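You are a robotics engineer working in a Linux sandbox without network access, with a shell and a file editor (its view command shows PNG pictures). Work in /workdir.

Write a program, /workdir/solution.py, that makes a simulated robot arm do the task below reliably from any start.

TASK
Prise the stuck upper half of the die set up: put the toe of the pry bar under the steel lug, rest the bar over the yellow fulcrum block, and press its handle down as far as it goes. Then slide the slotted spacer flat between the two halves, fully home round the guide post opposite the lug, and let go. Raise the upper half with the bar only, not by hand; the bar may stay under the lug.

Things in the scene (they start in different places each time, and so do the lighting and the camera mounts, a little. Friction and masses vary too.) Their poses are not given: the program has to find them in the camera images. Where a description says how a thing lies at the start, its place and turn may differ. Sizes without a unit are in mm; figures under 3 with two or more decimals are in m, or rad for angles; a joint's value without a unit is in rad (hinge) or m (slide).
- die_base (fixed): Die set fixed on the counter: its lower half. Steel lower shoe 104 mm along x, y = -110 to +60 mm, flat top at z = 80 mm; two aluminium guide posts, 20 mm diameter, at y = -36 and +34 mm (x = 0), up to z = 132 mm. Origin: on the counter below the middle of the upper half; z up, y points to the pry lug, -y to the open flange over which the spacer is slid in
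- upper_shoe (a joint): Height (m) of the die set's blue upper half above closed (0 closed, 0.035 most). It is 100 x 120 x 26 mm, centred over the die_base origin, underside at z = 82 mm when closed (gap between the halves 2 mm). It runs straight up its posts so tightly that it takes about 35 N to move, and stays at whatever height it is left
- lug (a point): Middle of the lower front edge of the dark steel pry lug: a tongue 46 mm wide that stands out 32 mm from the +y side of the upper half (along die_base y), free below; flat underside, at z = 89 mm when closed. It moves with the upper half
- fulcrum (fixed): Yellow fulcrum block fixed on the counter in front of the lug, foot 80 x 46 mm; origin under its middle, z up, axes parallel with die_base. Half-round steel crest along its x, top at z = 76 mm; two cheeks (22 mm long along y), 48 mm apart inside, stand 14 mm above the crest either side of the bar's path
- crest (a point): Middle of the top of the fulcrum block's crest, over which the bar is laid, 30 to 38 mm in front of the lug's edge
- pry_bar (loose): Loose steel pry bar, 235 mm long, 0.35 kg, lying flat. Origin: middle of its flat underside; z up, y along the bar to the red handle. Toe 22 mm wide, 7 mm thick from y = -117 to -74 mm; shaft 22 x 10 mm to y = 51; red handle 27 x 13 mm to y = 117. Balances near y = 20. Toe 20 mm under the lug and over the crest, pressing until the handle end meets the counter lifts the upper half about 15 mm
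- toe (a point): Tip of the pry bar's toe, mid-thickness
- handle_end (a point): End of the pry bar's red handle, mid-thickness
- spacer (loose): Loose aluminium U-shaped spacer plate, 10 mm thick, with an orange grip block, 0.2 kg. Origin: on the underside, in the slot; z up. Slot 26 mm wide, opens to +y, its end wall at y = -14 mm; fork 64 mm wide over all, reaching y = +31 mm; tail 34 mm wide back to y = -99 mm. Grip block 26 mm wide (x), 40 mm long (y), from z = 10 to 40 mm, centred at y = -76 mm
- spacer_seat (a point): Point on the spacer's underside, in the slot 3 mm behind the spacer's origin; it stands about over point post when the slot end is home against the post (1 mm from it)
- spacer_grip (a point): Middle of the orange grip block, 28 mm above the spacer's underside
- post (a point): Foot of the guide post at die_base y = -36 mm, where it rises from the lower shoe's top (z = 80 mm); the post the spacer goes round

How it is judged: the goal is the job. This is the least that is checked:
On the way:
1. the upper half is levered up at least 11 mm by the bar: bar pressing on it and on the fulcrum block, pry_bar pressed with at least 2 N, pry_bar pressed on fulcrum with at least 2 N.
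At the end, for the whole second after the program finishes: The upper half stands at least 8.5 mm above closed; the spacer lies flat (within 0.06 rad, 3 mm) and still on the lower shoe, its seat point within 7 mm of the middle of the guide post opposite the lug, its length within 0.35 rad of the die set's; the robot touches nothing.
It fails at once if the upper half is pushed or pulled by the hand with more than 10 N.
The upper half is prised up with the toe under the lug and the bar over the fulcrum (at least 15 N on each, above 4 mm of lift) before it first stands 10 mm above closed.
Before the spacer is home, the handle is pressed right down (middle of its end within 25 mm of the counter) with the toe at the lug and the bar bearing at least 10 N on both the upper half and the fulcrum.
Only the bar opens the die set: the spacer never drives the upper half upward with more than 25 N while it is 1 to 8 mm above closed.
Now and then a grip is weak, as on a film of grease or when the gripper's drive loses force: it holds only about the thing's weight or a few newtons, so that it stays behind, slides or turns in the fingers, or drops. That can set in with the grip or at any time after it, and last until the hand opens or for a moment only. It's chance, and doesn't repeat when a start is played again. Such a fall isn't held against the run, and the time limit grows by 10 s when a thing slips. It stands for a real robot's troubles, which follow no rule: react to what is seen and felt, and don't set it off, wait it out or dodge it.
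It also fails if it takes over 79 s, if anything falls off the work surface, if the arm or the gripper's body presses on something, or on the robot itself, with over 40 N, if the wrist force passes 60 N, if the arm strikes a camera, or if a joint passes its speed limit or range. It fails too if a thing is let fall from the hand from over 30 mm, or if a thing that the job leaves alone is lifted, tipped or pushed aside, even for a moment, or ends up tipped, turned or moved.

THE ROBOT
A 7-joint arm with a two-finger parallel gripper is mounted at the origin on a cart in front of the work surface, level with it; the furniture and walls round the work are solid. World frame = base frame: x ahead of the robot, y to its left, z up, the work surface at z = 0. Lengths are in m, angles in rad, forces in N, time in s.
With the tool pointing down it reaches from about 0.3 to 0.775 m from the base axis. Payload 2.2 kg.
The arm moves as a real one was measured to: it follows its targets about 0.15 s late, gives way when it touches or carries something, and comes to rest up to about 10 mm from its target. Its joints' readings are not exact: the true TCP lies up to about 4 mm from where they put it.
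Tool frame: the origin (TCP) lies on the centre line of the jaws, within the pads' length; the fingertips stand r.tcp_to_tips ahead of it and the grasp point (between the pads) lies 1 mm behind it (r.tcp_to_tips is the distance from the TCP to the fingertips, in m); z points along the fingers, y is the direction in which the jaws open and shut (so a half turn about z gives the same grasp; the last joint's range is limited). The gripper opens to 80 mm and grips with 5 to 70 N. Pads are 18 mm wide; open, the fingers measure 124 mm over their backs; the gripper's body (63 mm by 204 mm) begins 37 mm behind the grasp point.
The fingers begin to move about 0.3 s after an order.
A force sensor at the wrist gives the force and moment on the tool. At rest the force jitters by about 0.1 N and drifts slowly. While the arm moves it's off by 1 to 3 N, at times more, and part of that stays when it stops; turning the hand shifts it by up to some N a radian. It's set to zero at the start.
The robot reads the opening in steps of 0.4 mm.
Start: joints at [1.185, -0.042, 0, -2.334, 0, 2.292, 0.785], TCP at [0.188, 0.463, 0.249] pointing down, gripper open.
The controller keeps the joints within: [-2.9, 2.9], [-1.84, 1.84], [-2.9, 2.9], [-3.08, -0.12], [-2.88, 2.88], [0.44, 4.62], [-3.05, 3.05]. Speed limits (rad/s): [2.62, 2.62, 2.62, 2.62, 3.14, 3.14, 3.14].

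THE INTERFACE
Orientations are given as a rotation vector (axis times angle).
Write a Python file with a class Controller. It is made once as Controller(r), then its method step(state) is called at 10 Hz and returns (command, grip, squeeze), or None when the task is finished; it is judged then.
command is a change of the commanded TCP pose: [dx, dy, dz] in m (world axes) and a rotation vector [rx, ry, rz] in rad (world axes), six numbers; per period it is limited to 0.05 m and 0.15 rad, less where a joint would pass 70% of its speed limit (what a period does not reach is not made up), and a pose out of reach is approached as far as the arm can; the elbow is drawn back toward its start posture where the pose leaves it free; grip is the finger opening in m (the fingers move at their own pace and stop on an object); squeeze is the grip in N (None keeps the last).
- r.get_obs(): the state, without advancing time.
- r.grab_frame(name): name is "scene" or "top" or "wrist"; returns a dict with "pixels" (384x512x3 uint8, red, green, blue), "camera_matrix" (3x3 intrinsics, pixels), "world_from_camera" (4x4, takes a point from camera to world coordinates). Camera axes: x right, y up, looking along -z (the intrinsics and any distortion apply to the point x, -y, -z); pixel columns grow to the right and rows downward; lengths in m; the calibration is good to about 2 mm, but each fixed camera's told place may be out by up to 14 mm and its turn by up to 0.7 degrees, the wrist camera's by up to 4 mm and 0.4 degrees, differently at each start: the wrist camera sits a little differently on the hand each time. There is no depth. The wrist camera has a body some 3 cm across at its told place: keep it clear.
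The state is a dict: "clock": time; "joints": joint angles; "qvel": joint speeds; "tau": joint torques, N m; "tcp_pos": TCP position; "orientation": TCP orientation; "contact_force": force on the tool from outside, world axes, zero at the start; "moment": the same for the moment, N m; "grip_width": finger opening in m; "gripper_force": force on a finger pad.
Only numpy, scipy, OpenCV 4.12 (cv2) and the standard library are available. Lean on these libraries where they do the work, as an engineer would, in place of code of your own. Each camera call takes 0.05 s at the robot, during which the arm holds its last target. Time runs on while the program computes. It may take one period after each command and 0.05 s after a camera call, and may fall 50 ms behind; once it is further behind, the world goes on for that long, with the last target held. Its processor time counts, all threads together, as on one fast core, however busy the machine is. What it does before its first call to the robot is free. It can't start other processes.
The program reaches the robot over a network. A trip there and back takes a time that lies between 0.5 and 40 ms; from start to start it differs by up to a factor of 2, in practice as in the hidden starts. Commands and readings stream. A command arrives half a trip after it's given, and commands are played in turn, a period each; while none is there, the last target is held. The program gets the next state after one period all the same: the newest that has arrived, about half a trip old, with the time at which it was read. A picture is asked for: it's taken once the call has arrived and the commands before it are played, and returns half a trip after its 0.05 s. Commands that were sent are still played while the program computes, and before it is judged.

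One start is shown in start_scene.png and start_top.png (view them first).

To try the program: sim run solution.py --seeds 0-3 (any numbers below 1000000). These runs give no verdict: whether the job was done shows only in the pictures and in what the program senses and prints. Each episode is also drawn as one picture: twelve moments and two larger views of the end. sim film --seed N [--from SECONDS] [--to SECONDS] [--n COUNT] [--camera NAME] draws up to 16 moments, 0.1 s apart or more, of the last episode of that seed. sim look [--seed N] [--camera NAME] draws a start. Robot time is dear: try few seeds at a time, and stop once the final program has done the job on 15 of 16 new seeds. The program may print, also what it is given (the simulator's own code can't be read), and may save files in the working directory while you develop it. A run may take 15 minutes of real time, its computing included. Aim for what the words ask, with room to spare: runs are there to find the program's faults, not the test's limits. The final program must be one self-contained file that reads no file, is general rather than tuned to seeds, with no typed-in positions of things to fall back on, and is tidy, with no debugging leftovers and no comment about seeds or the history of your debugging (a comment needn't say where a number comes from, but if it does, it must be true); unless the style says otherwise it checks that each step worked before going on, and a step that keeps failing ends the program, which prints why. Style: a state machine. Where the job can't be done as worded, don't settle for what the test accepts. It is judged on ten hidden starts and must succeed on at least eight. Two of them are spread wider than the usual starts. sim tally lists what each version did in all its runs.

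```bash
cd /workdir; ls -la; sim --help; nproc; python3 -c "import cv2,scipy,numpy;print(cv2.__version__,scipy.__version__,numpy.__version__)"
```

View /workdir/start_scene.png

View /workdir/start_top.png

```text
total 452
drwxr-xr-x  3 agent agent   4096 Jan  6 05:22 .
drwxr-xr-x 23 root  root    4096 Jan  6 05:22 ..
drwxr-xr-x  2 agent agent   4096 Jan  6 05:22 pics
-rw-r--r--  1 agent agent 247082 Jan  1  1970 start_scene.png
-rw-r--r--  1 agent agent 198399 Jan  1  1970 start_top.png
usage: sim [-h] {run,look,film,tally} ...

positional arguments:
  {run,look,film,tally}

options:
  -h, --help            show this help message and exit
4
4.12.0 1.16.1 2.3.5
```

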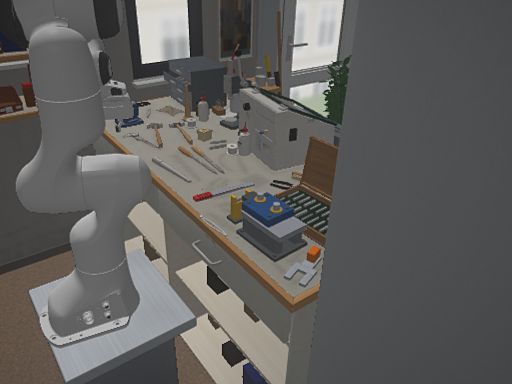

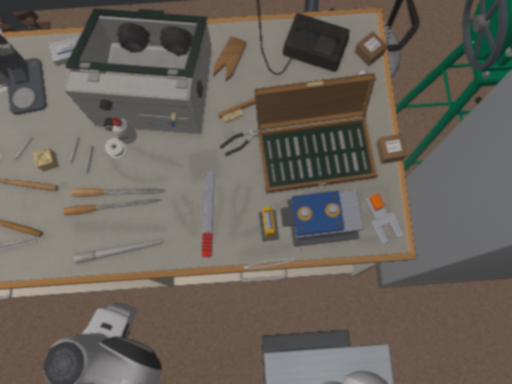

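```bash
cd /workdir; for c in run look film tally; do sim $c --help; done; ls pics; for s in 0 1 2 3 4 5; do sim look --seed $s --camera top; done; sim look --seed 0 --camera wrist; ls pics
```

```text
usage: sim run [-h] [--seeds SEEDS] [--film] program

positional arguments:
  program

options:
  -h, --help     show this help message and exit
  --seeds SEEDS
  --film
usage: sim look [-h] [--seed SEED] [--camera CAMERA]

options:
  -h, --help       show this help message and exit
  --seed SEED
  --camera CAMERA
usage: sim film [-h] [--seed SEED] [--from START] [--to STOP] [--n N]
                [--camera CAMERA]

options:
  -h, --help       show this help message and exit
  --seed SEED
  --from START
  --to STOP
  --n N
  --camera CAMERA
usage: sim tally [-h] [program]

positional arguments:
  program

options:
  -h, --help  show this help message and exit
picture: /workdir/pics/look_1.png
picture: /workdir/pics/look_2.png
picture: /workdir/pics/look_3.png
picture: /workdir/pics/look_4.png
picture: /workdir/pics/look_5.png
picture: /workdir/pics/look_6.png
picture: /workdir/pics/look_7.png
look_1.png
look_2.png
look_3.png
look_4.png
look_5.png
look_6.png
look_7.png
```

```bash
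cd /workdir; python3 -c "
import cv2,numpy as np
ims=[cv2.imread(f'pics/look_{i}.png') for i in range(1,8)]
print([i.shape for i in ims])
cv2.imwrite('m.png',np.vstack([np.hstack(ims[0:3]),np.hstack(ims[3:6])]))"
```

View /workdir/m.png

View /workdir/pics/look_7.png

```text
[(384, 512, 3), (384, 512, 3), (384, 512, 3), (384, 512, 3), (384, 512, 3), (384, 512, 3), (384, 512, 3)]
```

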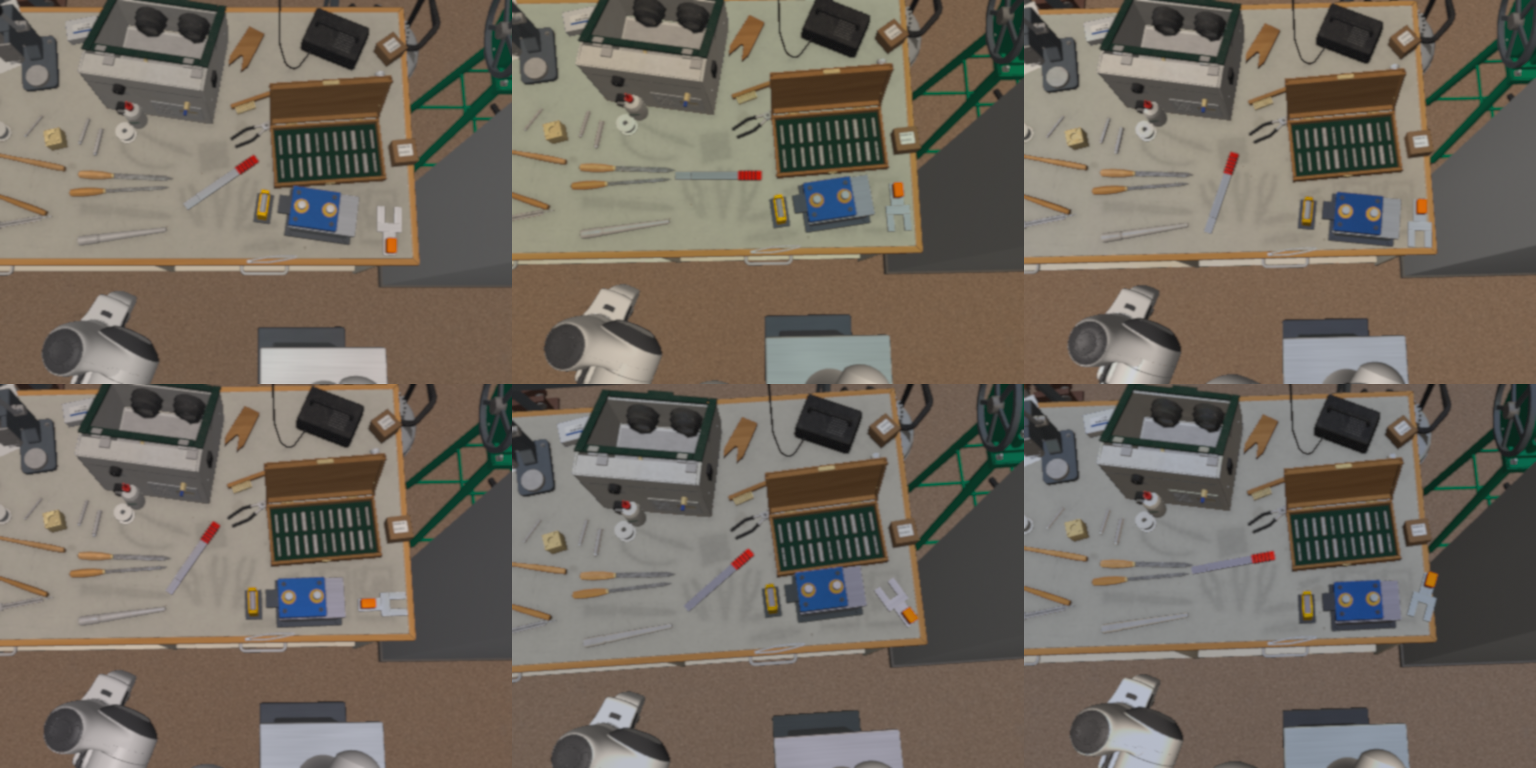

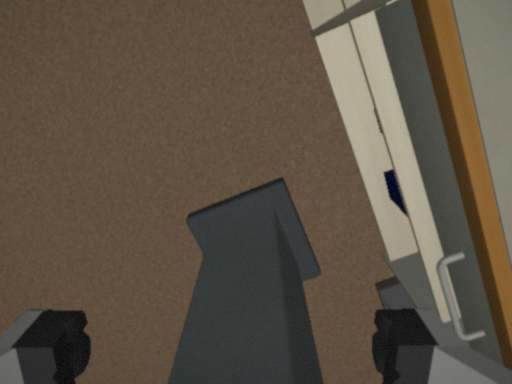

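```bash
cd /workdir; mkdir -p d; cat > p0.py <<'E'
import numpy as np, pickle
np.set_printoptions(precision=4,suppress=True)
class Controller:
    def __init__(s,r):
        s.r=r; print([a for a in dir(r) if not a.startswith('_')], r.tcp_to_tips)
        print(r.get_obs())
        F={}
        for n in ('top','scene','wrist'):
            f=r.grab_frame(n); F[n]=f; print(n,list(f)); print(f['camera_matrix']); print(f['world_from_camera'])
        F['obs']=r.get_obs()
        pickle.dump(F,open('/workdir/d/p0.pkl','wb'))
    def step(s,st): return None
E
sim run p0.py --seeds 0; ls d
```

```text
seed 0: ran (1.54 s)
  peaks (forces smoothed over 0.04 s; joint_speed as a share of its limit): {'wrist_N': 0.04, 'joint_speed': 0.0}
  printed:
    ['Unreachable', 'get_obs', 'grab_frame', 'tcp_to_tips'] 0.008
    {'clock': 0.0, 'joints': array([ 1.1849, -0.0426,  0.0001, -2.3373,  0.    ,  2.2922,  0.7854]), 'qvel': array([-0.0032, -0.0011, -0.0027,  0.0002,  0.0014,  0.0049,  0.0004]), 'tau': array([ -0.0035, -26.9916,  -0.0388,  21.3543,   0.4731,   2.462 ,
             0.0409]), 'tcp_pos': array([0.1877, 0.4621, 0.2483]), 'orientation': array([ 2.605 ,  1.7536, -0.0032]), 'contact_force': array([0., 0., 0.]), 'moment': array([-0.0016, -0.001 , -0.0024]), 'gripper_force': 0.0, 'grip_width': 0.080514}
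    top ['pixels', 'camera_matrix', 'world_from_camera']
    [[514.6659   0.     266.0264]
     [  0.     514.6659 194.4876]
     [  0.       0.       1.    ]]
    [[-0.01    0.9783 -0.2068  0.267 ]
     [-0.9999 -0.0097  0.0025  0.1471]
     [ 0.0004  0.2068  0.9784  1.3696]
     [ 0.      0.      0.      1.    ]]
    scene ['pixels', 'camera_matrix', 'world_from_camera']
    [[431.3267   0.     251.2529]
     [  0.     431.3267 189.2616]
     [  0.       0.       1.    ]]
    [[ 0.7876  0.3349 -0.5172 -0.1918]
     [-0.6152  0.3809 -0.6902 -0.8241]
     [-0.0342  0.8618  0.506   0.7737]
     [ 0.      0.      0.      1.    ]]
    wrist ['pixels', 'camera_matrix', 'world_from_camera']
    [[385.0562   0.     258.3562]
     [  0.     385.0562 194.8436]
     [  0.       0.       1.    ]]
    [[ 0.9266  0.3561  0.1206  0.2216]
     [-0.3759  0.8781  0.2961  0.5229]
     [-0.0005 -0.3197  0.9475  0.3331]
     [ 0.      0.      0.      1.    ]]
1 run
p0.pkl
```

```bash
cd /workdir; cat > p1.py <<'E'
import numpy as np, pickle, cv2
from scipy.spatial.transform import Rotation as Rot
np.set_printoptions(precision=4,suppress=True)
def down(yaw): return Rot.from_euler('z',yaw)*Rot.from_euler('x',np.pi)
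class Controller:
    def __init__(s,r):
        s.r=r; s.st=r.get_obs(); s.p=s.st['tcp_pos'].copy(); s.R=Rot.from_rotvec(s.st['orientation']); s.log=[]; s.F=[]; s.g=0.08
        s.gen=s.run()
    def snap(s,n):
        f=s.r.grab_frame(n); f['obs']=s.r.get_obs(); f['name']=n; s.F.append(f)
    def go(s,p,yaw,T,wait=10):
        p0=s.p.copy(); y0=s.yaw; n=int(T*10)
        for i in range(1,n+1+wait):
            u=min(1,i/n); u=u*u*(3-2*u)
            q=p0+(np.array(p)-p0)*u; R=down(y0+(yaw-y0)*u)
            c=np.r_[q-s.p,(R*s.R.inv()).as_rotvec()]; s.p=q; s.R=R
            yield c
        s.yaw=yaw
    def run(s):
        s.yaw=1.185
        s.snap('top'); s.snap('scene')
        for p,y,T in [((.45,.18,.25),0,2.5),((.45,.16,.12),0,1),((.42,.03,.25),0,1.5),((.42,.06,.22),-1.57,2),((.42,-.08,.22),1.57,3.5),((.42,-.15,.20),1.57,1),((.40,-.13,.25),0,2)]:
            yield from s.go(p,y,T); s.snap('wrist')
        s.snap('top'); s.snap('scene')
        s.g=0.026
        yield from s.go(p,y,.5); s.snap('wrist')
        s.g=0.0
        yield from s.go(p,y,.5); s.snap('wrist')
    def step(s,st):
        s.st=st; s.log.append((st,s.p.copy(),s.R.as_rotvec()))
        c=next(s.gen,None)
        if c is None:
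            pickle.dump((s.F,s.log),open('/workdir/d/p1.pkl','wb')); return None
        return c,s.g,20
E
sim run p1.py --seeds 1; python3 -c "
import pickle,cv2,numpy as np
F,L=pickle.load(open('d/p1.pkl','rb'))
ims=[f['pixels'][:,:,::-1] for f in F[1:]]
cv2.imwrite('m.png',np.vstack([np.hstack(ims[i:i+3]) for i in (0,3,6,9)]))
from scipy.spatial.transform import Rotation as R
np.set_printoptions(precision=1,suppress=True,linewidth=200)
for st,p,r in L[::2]: print('%.2f'%st['clock'],p*1e3,(st['tcp_pos']-p)*1e3,(R.from_rotvec(st['orientation'])*R.from_rotvec(r).inv()).as_rotvec()*1e3,st['contact_force'],st['moment']*100,round(st['grip_width']*1e3,1))
"
```

View /workdir/m.png

```text
seed 1: ran (25.86 s)
  peaks (forces smoothed over 0.04 s; joint_speed as a share of its limit): {'wrist_N': 1.05, 'joint_speed': 0.46}
seed 1 drawn, picture: /workdir/pics/film_2_1.png
1 run
0.00 [187.7 462.1 248.3] [0. 0. 0.] [0. 0. 0.] [0. 0. 0.] [ 0.2 -0.5  0.2] 80.5
0.34 [192.5 457.  248.3] [-4.7  5.1 -0. ] [-2.3  0.9 21.4] [-0.  -0.1  0.4] [0.7 1.2 1.3] 80.5
0.54 [205.7 442.8 248.4] [-12.2  15.3  -1.8] [-5.5  3.  67. ] [-0.4  1.5  0.9] [3.5 4.4 0.6] 80.1
0.74 [225.8 421.2 248.5] [-15.4  23.6  -4.8] [-11.7   7.9 102.8] [-0.3  1.1 -1.5] [5.2 0.3 1.3] 80.1
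0.94 [251.1 393.9 248.7] [-19.   28.8  -4.5] [-12.1  12.8 128.2] [-0.9  0.8 -0.2] [ 4.2 -0.9  0.7] 80.1
1.14 [280.  362.8 248.9] [-22.4  31.4  -3.8] [ -9.3  19.2 144.6] [-2.1  0.1 -1.7] [ 4.  -2.   0.5] 80.1
1.34 [311.  329.5 249.1] [-24.1  32.2  -3.5] [ -7.4  22.3 154.4] [0.4 0.  1.2] [ 2.5 -2.9  0.1] 80.1
1.54 [342.3 295.8 249.3] [-24.7  31.6  -3.3] [ -5.6  22.8 157.4] [-1.1  0.1  0.5] [ 2.2 -4.1  0.3] 80.1
1.74 [372.5 263.4 249.5] [-24.3  29.5  -3. ] [ -3.1  22.5 152.8] [-2.2  0.4 -1. ] [ 3.5 -5.5 -0.3] 80.1
1.94 [399.8 234.  249.7] [-25.2  24.7  -3.3] [  0.   23.3 140.8] [ 1.2  1.5 -1.1] [ 0.2 -4.8 -0.3] 80.1
2.14 [422.7 209.3 249.8] [-24.6  19.4   0.2] [  8.4  16.8 121.5] [-1.   2.  -0.4] [-1.1 -3.9 -0.4] 80.1
2.34 [439.6 191.2 249.9] [-21.4  13.2   2.5] [11.2 10.1 95.5] [-1.6  0.4  0.6] [-2.4 -2.7 -0.3] 80.1
2.54 [448.8 181.3 250. ] [-14.5   6.4   1.6] [ 6.2  7.5 62.2] [-1.7  0.3  0. ] [-0.7 -4.6 -1.2] 80.1
2.74 [450. 180. 250.] [-6.2 -1.1  0.7] [ 2.   6.  25.8] [-1.8 -0.8  0.9] [-1.5 -4.7 -1.4] 80.1
2.94 [450. 180. 250.] [-4.6 -1.8  0.5] [ 0.3  5.4 15.5] [-2.2 -0.2  0.2] [ 2.  -0.7 -0.8] 80.1
3.14 [450. 180. 250.] [-4.9 -1.1  0.6] [-1.1  4.5 14.8] [-1.7  0.  -0. ] [ 2.8 -1.6 -0.6] 80.1
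3.34 [450. 180. 250.] [-4.6 -1.6  0.8] [-2.4  3.6 13.9] [-1.8  0.2 -0.2] [ 3.  -1.8 -1.4] 80.1
3.54 [450. 180. 250.] [-4.6 -1.7  0.9] [-3.7  2.9 14. ] [-1.9  0.  -0.3] [ 3.8 -1.8 -0.3] 80.1
3.83 [450.  179.4 246.4] [-4.5 -1.3  4.5] [-5.4  2.2 13.8] [-1.7  0.1 -0.2] [ 3.6 -0.6 -1.3] 80.1
4.03 [450.  175.7 221.9] [-4.7  1.3 25.3] [-9.9  7.9 12.2] [-2.8  0.3  0.6] [ 5.9 -1.4 -0.4] 80.1
4.22 [450. 170. 185.] [-5.3  2.4 37.5] [-19.1  14.8   4.5] [-1.2 -0.7 -0.3] [ 7.2 -4.5 -0.6] 80.1
4.42 [450.  164.3 148.1] [-6.1  2.3 34.8] [-24.4  18.1  -6.1] [-1.7 -1.2  1.3] [ 7.  -3.9 -1.3] 80.1
4.62 [450.  160.6 123.6] [-5.8  0.5 22.8] [-24.8  18.9  -8.3] [ 0.  -0.2 -0.1] [ 5.6 -4.5 -0.7] 80.1
4.83 [450. 160. 120.] [-4.6 -2.   3.2] [-24.4  17.6  -8.1] [-1.4  0.3 -1.2] [ 5.7 -5.  -0.5] 80.1
5.03 [450. 160. 120.] [-3.6 -1.8 -0.6] [-22.1  14.   -7.5] [-2.  -0.2  0.2] [ 4.9 -2.  -0.4] 80.1
5.22 [450. 160. 120.] [-3.5 -1.4 -0.6] [-20.4  13.4  -7.6] [-1.7  0.   0.2] [ 5.8 -3.3 -0.6] 80.1
5.42 [450. 160. 120.] [-3.5 -1.3 -0.7] [-19.1  13.9  -8. ] [-1.7 -0.1 -0.1] [ 5.4 -3.5 -0.6] 80.1
5.62 [450. 160. 120.] [-3.6 -1.2 -0.8] [-17.9  14.3  -8.3] [-1.7  0.1  0.2] [ 5.7 -3.2 -1.3] 80.1
5.91 [449.6 158.3 121.7] [-3.2  0.6 -2.5] [-16.4  14.8  -8.7] [-1.8  0.1  0. ] [ 5.2 -3.7 -1.2] 80.1
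6.11 [446.9 146.5 133.5] [  0.3  10.6 -14.1] [-15.9  14.5 -11.4] [-2.1  0.9 -0.2] [ 8.  -0.3 -0.5] 80.1
6.31 [442.2 126.3 153.7] [ 10.2  21.4 -25.9] [ -8.1   0.1 -15.8] [-1.1  0.4 -0.8] [ 8.6 -6.1 -0.7] 80.1
6.51 [436.5 101.5 178.5] [ 14.5  26.8 -30.5] [  1.4  -5.5 -21.1] [-1.3 -0.4 -0.5] [ 4.1 -2.  -0.7] 80.1
6.71 [430.6  75.8 204.2] [ 15.   27.2 -28.9] [  6.7  -5.2 -24. ] [-3.4 -2.6  2. ] [ 1.7 -0.7 -0.4] 80.1
6.91 [425.3  52.8 227.2] [ 13.6  24.1 -24.9] [  8.1  -5.2 -24.2] [-2.9 -0.2 -0.7] [-0.3  0.  -1. ] 80.1
7.11 [421.5  36.3 243.7] [ 11.2  18.2 -18.1] [  9.2  -5.5 -23.5] [-2.2  1.5  0.8] [-0.4  0.7 -1. ] 80.1
7.31 [420.  30. 250.] [ 7.7  9.3 -8.1] [ 10.2  -6.2 -22.1] [-2.4 -1.   0.5] [-1.9  1.  -0.9] 80.1
7.51 [420.  30. 250.] [ 5.   3.8 -2.5] [ 11.8  -6.4 -20.4] [-2.2 -0.6  0.5] [-1.3  0.9 -1. ] 80.1
7.71 [420.  30. 250.] [ 4.1  3.7 -3.2] [ 11.3  -4.5 -18.6] [-1.6  0.1 -0.1] [ 1.5  0.3 -0.6] 80.1
7.91 [420.  30. 250.] [ 4.1  3.5 -3.1] [  9.2  -5.  -17.4] [-1.5 -0.1  0.1] [ 1.9 -0.2 -1.2] 80.1
8.11 [420.  30. 250.] [ 4.1  3.1 -3. ] [  6.7  -5.5 -16.4] [-1.6 -0.1  0. ] [ 1.5 -0.6  0. ] 80.1
8.31 [420.  30. 250.] [ 4.1  2.8 -3. ] [  4.4  -5.8 -15.5] [-1.9  0.2  0.3] [ 2.1 -0.1 -1.5] 80.1
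8.59 [420.   30.8 249.2] [ 4.   1.6 -2.1] [ 1.8 -6.1 29. ] [-1.7  0.1 -0. ] [ 2.5 -0.6 -0.5] 80.1
8.79 [420.   33.1 246.9] [ 3.5 -1.4 -0.3] [ -1.4  -5.1 126.9] [-1.3 -0.1 -0.2] [ 1.9 -0.8  0.4] 80.1
8.99 [420.   36.5 243.5] [ 1.9 -2.8  1.8] [ -6.9  -2.  201. ] [-2.  -0.3 -0.3] [ 3.  -1.5 -0.9] 80.1
9.19 [420.   40.6 239.4] [-0.4 -3.4  4. ] [ -8.6   2.7 250. ] [-1.5  0.   0.8] [ 4.1 -2.2 -1. ] 80.1
9.39 [420.  45. 235.] [-2.9 -3.9  6. ] [ -9.1   8.9 276.5] [-3.   0.3 -0.8] [ 5.1 -3.3 -1.9] 80.1
9.59 [420.   49.4 230.6] [-4.4 -4.   6.4] [ -9.7  18.1 281.4] [-2.8  1.3  0.9] [ 5.1 -5.1 -3. ] 80.1
9.79 [420.   53.5 226.5] [-4.4 -3.7  5.9] [-10.2  21.5 264.9] [-2.3  0.1  1.7] [ 4.6 -6.6 -4.5] 80.1
9.99 [420.   56.9 223.1] [-4.4 -3.1  5. ] [-10.9  22.5 226.9] [-2.5  1.8 -0.7] [ 5.3 -7.4 -3.9] 80.1
10.19 [420.   59.2 220.8] [-4.3 -2.3  4.1] [-11.7  22.7 167.5] [-2.4  2.7  1.1] [ 4.6 -8.  -4.6] 80.1
10.39 [420.  60. 220.] [-4.2 -1.2  2.8] [-12.7  22.5  86.6] [-2.1  1.9 -0.1] [ 5.2 -8.7 -5.3] 80.1
10.59 [420.  60. 220.] [-4.  -0.8  2. ] [-13.2  22.1  31.1] [-2.1  2.  -0.2] [ 3.2 -8.4 -4.9] 80.1
10.79 [420.  60. 220.] [-3.9 -0.7  2. ] [-13.4  21.9  19.7] [-2.2  2.1  0.2] [ 3.5 -8.4 -4.6] 80.1
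10.99 [420.  60. 220.] [-3.9 -0.8  2. ] [-13.4  21.9  17.3] [-1.9  1.9 -0.1] [ 4.3 -9.  -4.5] 80.1
11.19 [420.  60. 220.] [-3.9 -0.7  2. ] [-13.4  21.8  16.3] [-2.2  2.2  0.1] [ 3.6 -9.2 -4.6] 80.1
11.39 [420.  60. 220.] [-3.9 -0.8  2. ] [-13.3  21.8  15.6] [-1.9  2.1 -0.1] [ 4.1 -8.4 -4.4] 80.1
11.68 [420.   58.7 220. ] [-3.8 -0.2  2. ] [-13.3  21.6 -15.7] [-2.   1.8  0. ] [ 4.  -8.7 -4.1] 80.1
11.88 [420.   54.9 220. ] [-3.8  3.   2. ] [-12.8  21.3 -91. ] [-2.6  2.2  0.5] [ 5.1 -8.5 -5.7] 80.1
12.07 [420.   49.1 220. ] [-3.6  5.3  1.8] [  -9.8   22.3 -153.4] [-1.6  2.6 -1.1] [ 4.  -8.1 -5.1] 80.1
12.28 [420.   41.4 220. ] [-3.3  7.1  1.4] [  -5.    23.8 -204.5] [-2.2  2.4 -0.4] [ 3.8 -8.1 -4.9] 80.1
12.47 [420.   32.2 220. ] [-3.   9.   0.9] [  -0.5   25.2 -246.6] [-3.2  1.5 -0. ] [ 3.4 -8.3 -3.9] 80.1
12.68 [420.   21.9 220. ] [-2.6  9.9  0.4] [  -0.1   25.7 -279. ] [-2.5  1.7  1.9] [ 4.  -7.5 -3.8] 80.1
12.88 [420.   10.7 220. ] [-2.1 10.6  0. ] [  -0.    25.8 -302.9] [-1.6  0.8 -0.3] [ 2.6 -6.5 -2.8] 80.1
13.07 [420.  -1. 220.] [-1.7 10.9 -0.3] [   0.2   25.7 -318.8] [-2.4  1.7  0.4] [ 2.8 -6.2 -1.9] 80.1
13.28 [420. -13. 220.] [-1.5 11.1 -0.6] [   0.8   25.3 -326.7] [-1.   1.2  0. ] [ 2.2 -5.4 -1.5] 80.1
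13.47 [420.  -24.9 220. ] [-1.5 11.  -0.9] [   1.8   24.6 -326.5] [-3.  -1.2  0.4] [ 1.8 -4.5 -0.3] 80.1
13.68 [420.  -36.4 220. ] [-1.7 10.7 -1.3] [   3.2   23.6 -318.3] [-1.  -0.9 -0.1] [ 1.1 -3.6  0.2] 80.1
13.88 [420.  -47.2 220. ] [-2.2 10.3 -1.6] [   5.    22.2 -302.1] [ 0.2 -1.   0.4] [-0.1 -3.5  0.4] 80.1
14.07 [420. -57. 220.] [-2.8  9.9 -1.9] [   7.1   20.7 -277.7] [ 0.  -0.4  0. ] [-0.8 -4.   0.8] 80.1
14.28 [420.  -65.4 220. ] [-3.2  9.8 -1.9] [   9.6   19.1 -244.8] [-0.2 -0.5  1. ] [-2.5 -2.3  1.4] 80.1
14.47 [420.  -72.2 220. ] [-3.2  9.7 -1.3] [  12.5   17.1 -203.7] [-0.8  1.6 -0.5] [-2.8 -2.4  0.6] 80.1
14.68 [420.  -77.1 220. ] [-3.2  9.6 -0.8] [  15.2   15.2 -154.1] [ 1.   0.4 -0.2] [-3.3 -2.1  0.2] 80.1
14.88 [420.  -79.7 220. ] [-3.4  7.8 -0.3] [ 15.9  13.5 -97.2] [ 0.7 -0.1  0.6] [-3.9 -2.4  0.8] 80.1
15.07 [420. -80. 220.] [-3.8  4.5 -0.1] [ 16.3  12.4 -40.7] [0.7 0.3 0.2] [-5.3 -2.1  0.7] 80.1
15.28 [420. -80. 220.] [-3.9  3.8  0.1] [ 13.9  11.9 -20.6] [ 0.2  0.8 -0.3] [-4.3 -2.1 -0.2] 80.1
15.47 [420. -80. 220.] [-3.8  3.8  0.6] [  9.9  11.5 -15.7] [0.5 0.2 0. ] [-3.1 -2.6 -0.4] 80.1
15.68 [420. -80. 220.] [-3.8  3.1  1. ] [  6.1  11.1 -13.7] [ 0.2  0.4 -0.1] [-2.6 -2.3 -0.2] 80.1
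15.88 [420. -80. 220.] [-3.8  2.7  1.4] [  2.6  10.9 -12.1] [ 0.4  0.4 -0.2] [-2.  -1.5 -0.4] 80.1
16.16 [420.  -82.  219.4] [-3.8  4.1  2.4] [ -1.8  10.8 -10.3] [ 0.3  0.6 -0.1] [-1.5 -1.7 -0.5] 80.1
16.36 [420.  -95.1 215.7] [-4.4 14.4  5.7] [ -3.   12.1 -10. ] [ 0.3  1.2 -0. ] [ 3.  -3.7 -1.1] 80.1
16.56 [ 420. -115.  210.] [-6.4 20.7  7.8] [ -4.2  13.2 -10.9] [ 0.3  0.6 -1.1] [ 1.6 -2.  -0.7] 80.1
16.76 [ 420.  -134.9  204.3] [-7.1 21.   7.8] [ -6.1  12.8 -11.1] [0.1 0.8 0.4] [-0.8 -2.7 -0.5] 80.1
16.96 [ 420.  -148.   200.6] [-7.  14.7  5.8] [ -5.4  13.5 -11.5] [ 1.  -0.   1.2] [-4.  -2.6 -0.3] 80.1
17.16 [ 420. -150.  200.] [-6.3  4.7  2.3] [ -4.5  15.2 -10.4] [0.8 0.7 0. ] [-4.5 -2.5 -0.4] 80.1
17.36 [ 420. -150.  200.] [-5.7  2.5  1.4] [-3.3 15.8 -9.2] [ 0.6  0.2 -0.2] [-1.8 -2.8 -0.4] 80.1
17.56 [ 420. -150.  200.] [-5.3  3.2  1.6] [-3.3 15.4 -8.2] [ 0.4  0.5 -0.2] [-0.1 -2.4 -0.8] 80.1
17.76 [ 420. -150.  200.] [-5.3  3.   1.8] [-3.5 15.2 -8.3] [ 0.6  0.6 -0.1] [-0.9 -2.2 -0.9] 80.1
17.96 [ 420. -150.  200.] [-5.3  2.9  1.9] [-3.7 15.  -8.3] [ 0.4  0.7 -0.4] [-1.2 -1.8  0. ] 80.1
18.24 [ 419.9 -149.9  200.4] [-5.1  2.8  1.7] [-3.9 14.9  3. ] [0.5 0.7 0.2] [-0.8 -2.5  0.1] 80.1
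18.44 [ 418.8 -148.8  203. ] [-4.1  1.6 -0.9] [-1.3 14.1 82.4] [0.5 0.8 0.4] [-0.8 -2.3  0.7] 80.1
18.64 [ 416.9 -146.9  207.8] [-1.8 -0.4 -5.3] [  0.5  12.5 168.4] [ 0.5 -0.1  0.4] [-2.2 -1.6 -0.4] 80.1
18.84 [ 414.4 -144.4  214.1] [  2.4  -1.8 -10.1] [ -2.   10.1 228. ] [0.  1.  0.2] [-0.9 -2.5  0.1] 80.1
19.04 [ 411.5 -141.5  221.3] [  7.2  -3.6 -11.7] [ -7.7  -0.5 265.1] [-0.8 -0.5 -0.1] [-0.8 -2.2 -0. ] 80.1
19.24 [ 408.5 -138.5  228.7] [  9.2  -4.4 -11.3] [ -9.2  -3.6 280.7] [ 1.1 -0.2 -0.1] [0.6 0.4 0.2] 80.1
19.44 [ 405.6 -135.6  235.9] [  9.1  -4.1 -10.7] [ -9.1  -3.7 275. ] [-0.  -0.6  0.3] [ 2.   0.6 -0.4] 80.1
19.64 [ 403.1 -133.1  242.2] [ 8.5 -3.7 -9.7] [ -9.2  -3.9 248. ] [-2.5 -1.6  1. ] [ 2.5  1.2 -0.8] 80.1
19.84 [ 401.2 -131.2  247. ] [ 7.7 -3.1 -8.1] [ -9.3  -3.9 199.5] [-0.8 -0.8 -0. ] [ 3.2  0.5 -0.7] 80.1
20.04 [ 400.1 -130.1  249.6] [ 6.6 -2.3 -6.1] [ -9.4  -3.9 129.7] [-2.5  0.4  0.3] [ 3.2  0.3 -1. ] 80.1
20.24 [ 400. -130.  250.] [ 5.4 -1.5 -4. ] [-9.5 -4.1 50.7] [-1.6  0.3  0.1] [ 3.7  0.4 -0.9] 80.1
20.44 [ 400. -130.  250.] [ 4.9 -1.4 -3.8] [-9.4 -3.9 24.2] [-1.2  0.3 -0.4] [ 3.7 -0.6 -1.1] 80.1
20.64 [ 400. -130.  250.] [ 4.8 -1.4 -3.9] [-9.4 -3.8 19.4] [-1.6  0.1 -0.1] [ 3.3 -0.  -0.7] 80.1
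20.84 [ 400. -130.  250.] [ 4.8 -1.4 -3.9] [-9.3 -3.8 18.3] [-1.6 -0.2  0.1] [ 3.7 -0.2 -0.8] 80.1
21.04 [ 400. -130.  250.] [ 4.8 -1.4 -3.9] [-9.3 -3.8 17.8] [-1.9 -0.2  0.2] [ 4.  -0.4 -0.3] 80.1
21.48 [ 400. -130.  250.] [ 4.8 -1.4 -3.9] [-9.3 -3.8 17.3] [-1.6  0.  -0. ] [ 3.8 -0.4 -1.5] 80.1
21.68 [ 400. -130.  250.] [ 4.8 -1.4 -3.9] [-9.3 -3.8 17.1] [-1.5 -0.1  0.3] [ 3.  -0.6 -0.6] 80.1
21.88 [ 400. -130.  250.] [ 4.8 -1.4 -3.9] [-9.3 -3.8 16.8] [-1.5 -0.   0. ] [ 4.1 -1.1 -0.5] 67.7
22.08 [ 400. -130.  250.] [ 4.8 -1.3 -3.9] [-9.3 -3.8 16.6] [-1.7  0.   0. ] [ 4.2 -0.7 -0.8] 47.6
22.28 [ 400. -130.  250.] [ 4.8 -1.3 -3.9] [-9.3 -3.8 16.3] [-1.6 -0.2  0. ] [ 3.3 -0.5 -1.7] 28.4
22.48 [ 400. -130.  250.] [ 4.8 -1.4 -3.9] [-9.4 -3.8 16.1] [-1.3 -0.1  0. ] [ 4.5 -0.6 -0.9] 26.1
22.68 [ 400. -130.  250.] [ 4.8 -1.3 -3.9] [-9.3 -3.8 15.9] [-1.5 -0.3  0.2] [ 4.7 -1.  -1.1] 26.1
22.88 [ 400. -130.  250.] [ 4.8 -1.4 -3.9] [-9.3 -3.8 15.6] [-1.6 -0.   0.1] [ 3.9 -1.5 -1.1] 26.1
23.16 [ 400. -130.  250.] [ 4.8 -1.4 -3.9] [-9.3 -3.8 15.4] [-1.4 -0.4  0.2] [ 3.7 -0.7 -0.9] 26.1
23.36 [ 400. -130.  250.] [ 4.8 -1.5 -3.9] [-9.2 -3.9 15. ] [-1.7  0.2  0.1] [ 3.8 -0.7 -0.2] 22.7
23.56 [ 400. -130.  250.] [ 4.7 -1.7 -3.9] [-9.1 -3.9 14.7] [-1.7 -0.   0.1] [ 3.6 -0.9 -0.4] 3.8
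23.76 [ 400. -130.  250.] [ 4.7 -1.8 -3.9] [-9.1 -3.9 14.4] [-1.6 -0.   0.3] [ 4.2 -0.6 -0.8] 0.4
23.96 [ 400. -130.  250.] [ 4.6 -1.9 -3.9] [-9.  -4.  14.1] [-1.4 -0.1 -0.1] [ 3.8 -0.1 -1.2] 0.4
24.16 [ 400. -130.  250.] [ 4.6 -2.  -3.9] [-8.9 -4.  13.8] [-1.7 -0.2  0.1] [ 3.8 -1.  -0.7] 0.4
24.36 [ 400. -130.  250.] [ 4.6 -2.1 -3.9] [-8.9 -4.  13.6] [-1.5 -0.2 -0. ] [ 4.1 -0.9 -0.4] 0.4
```

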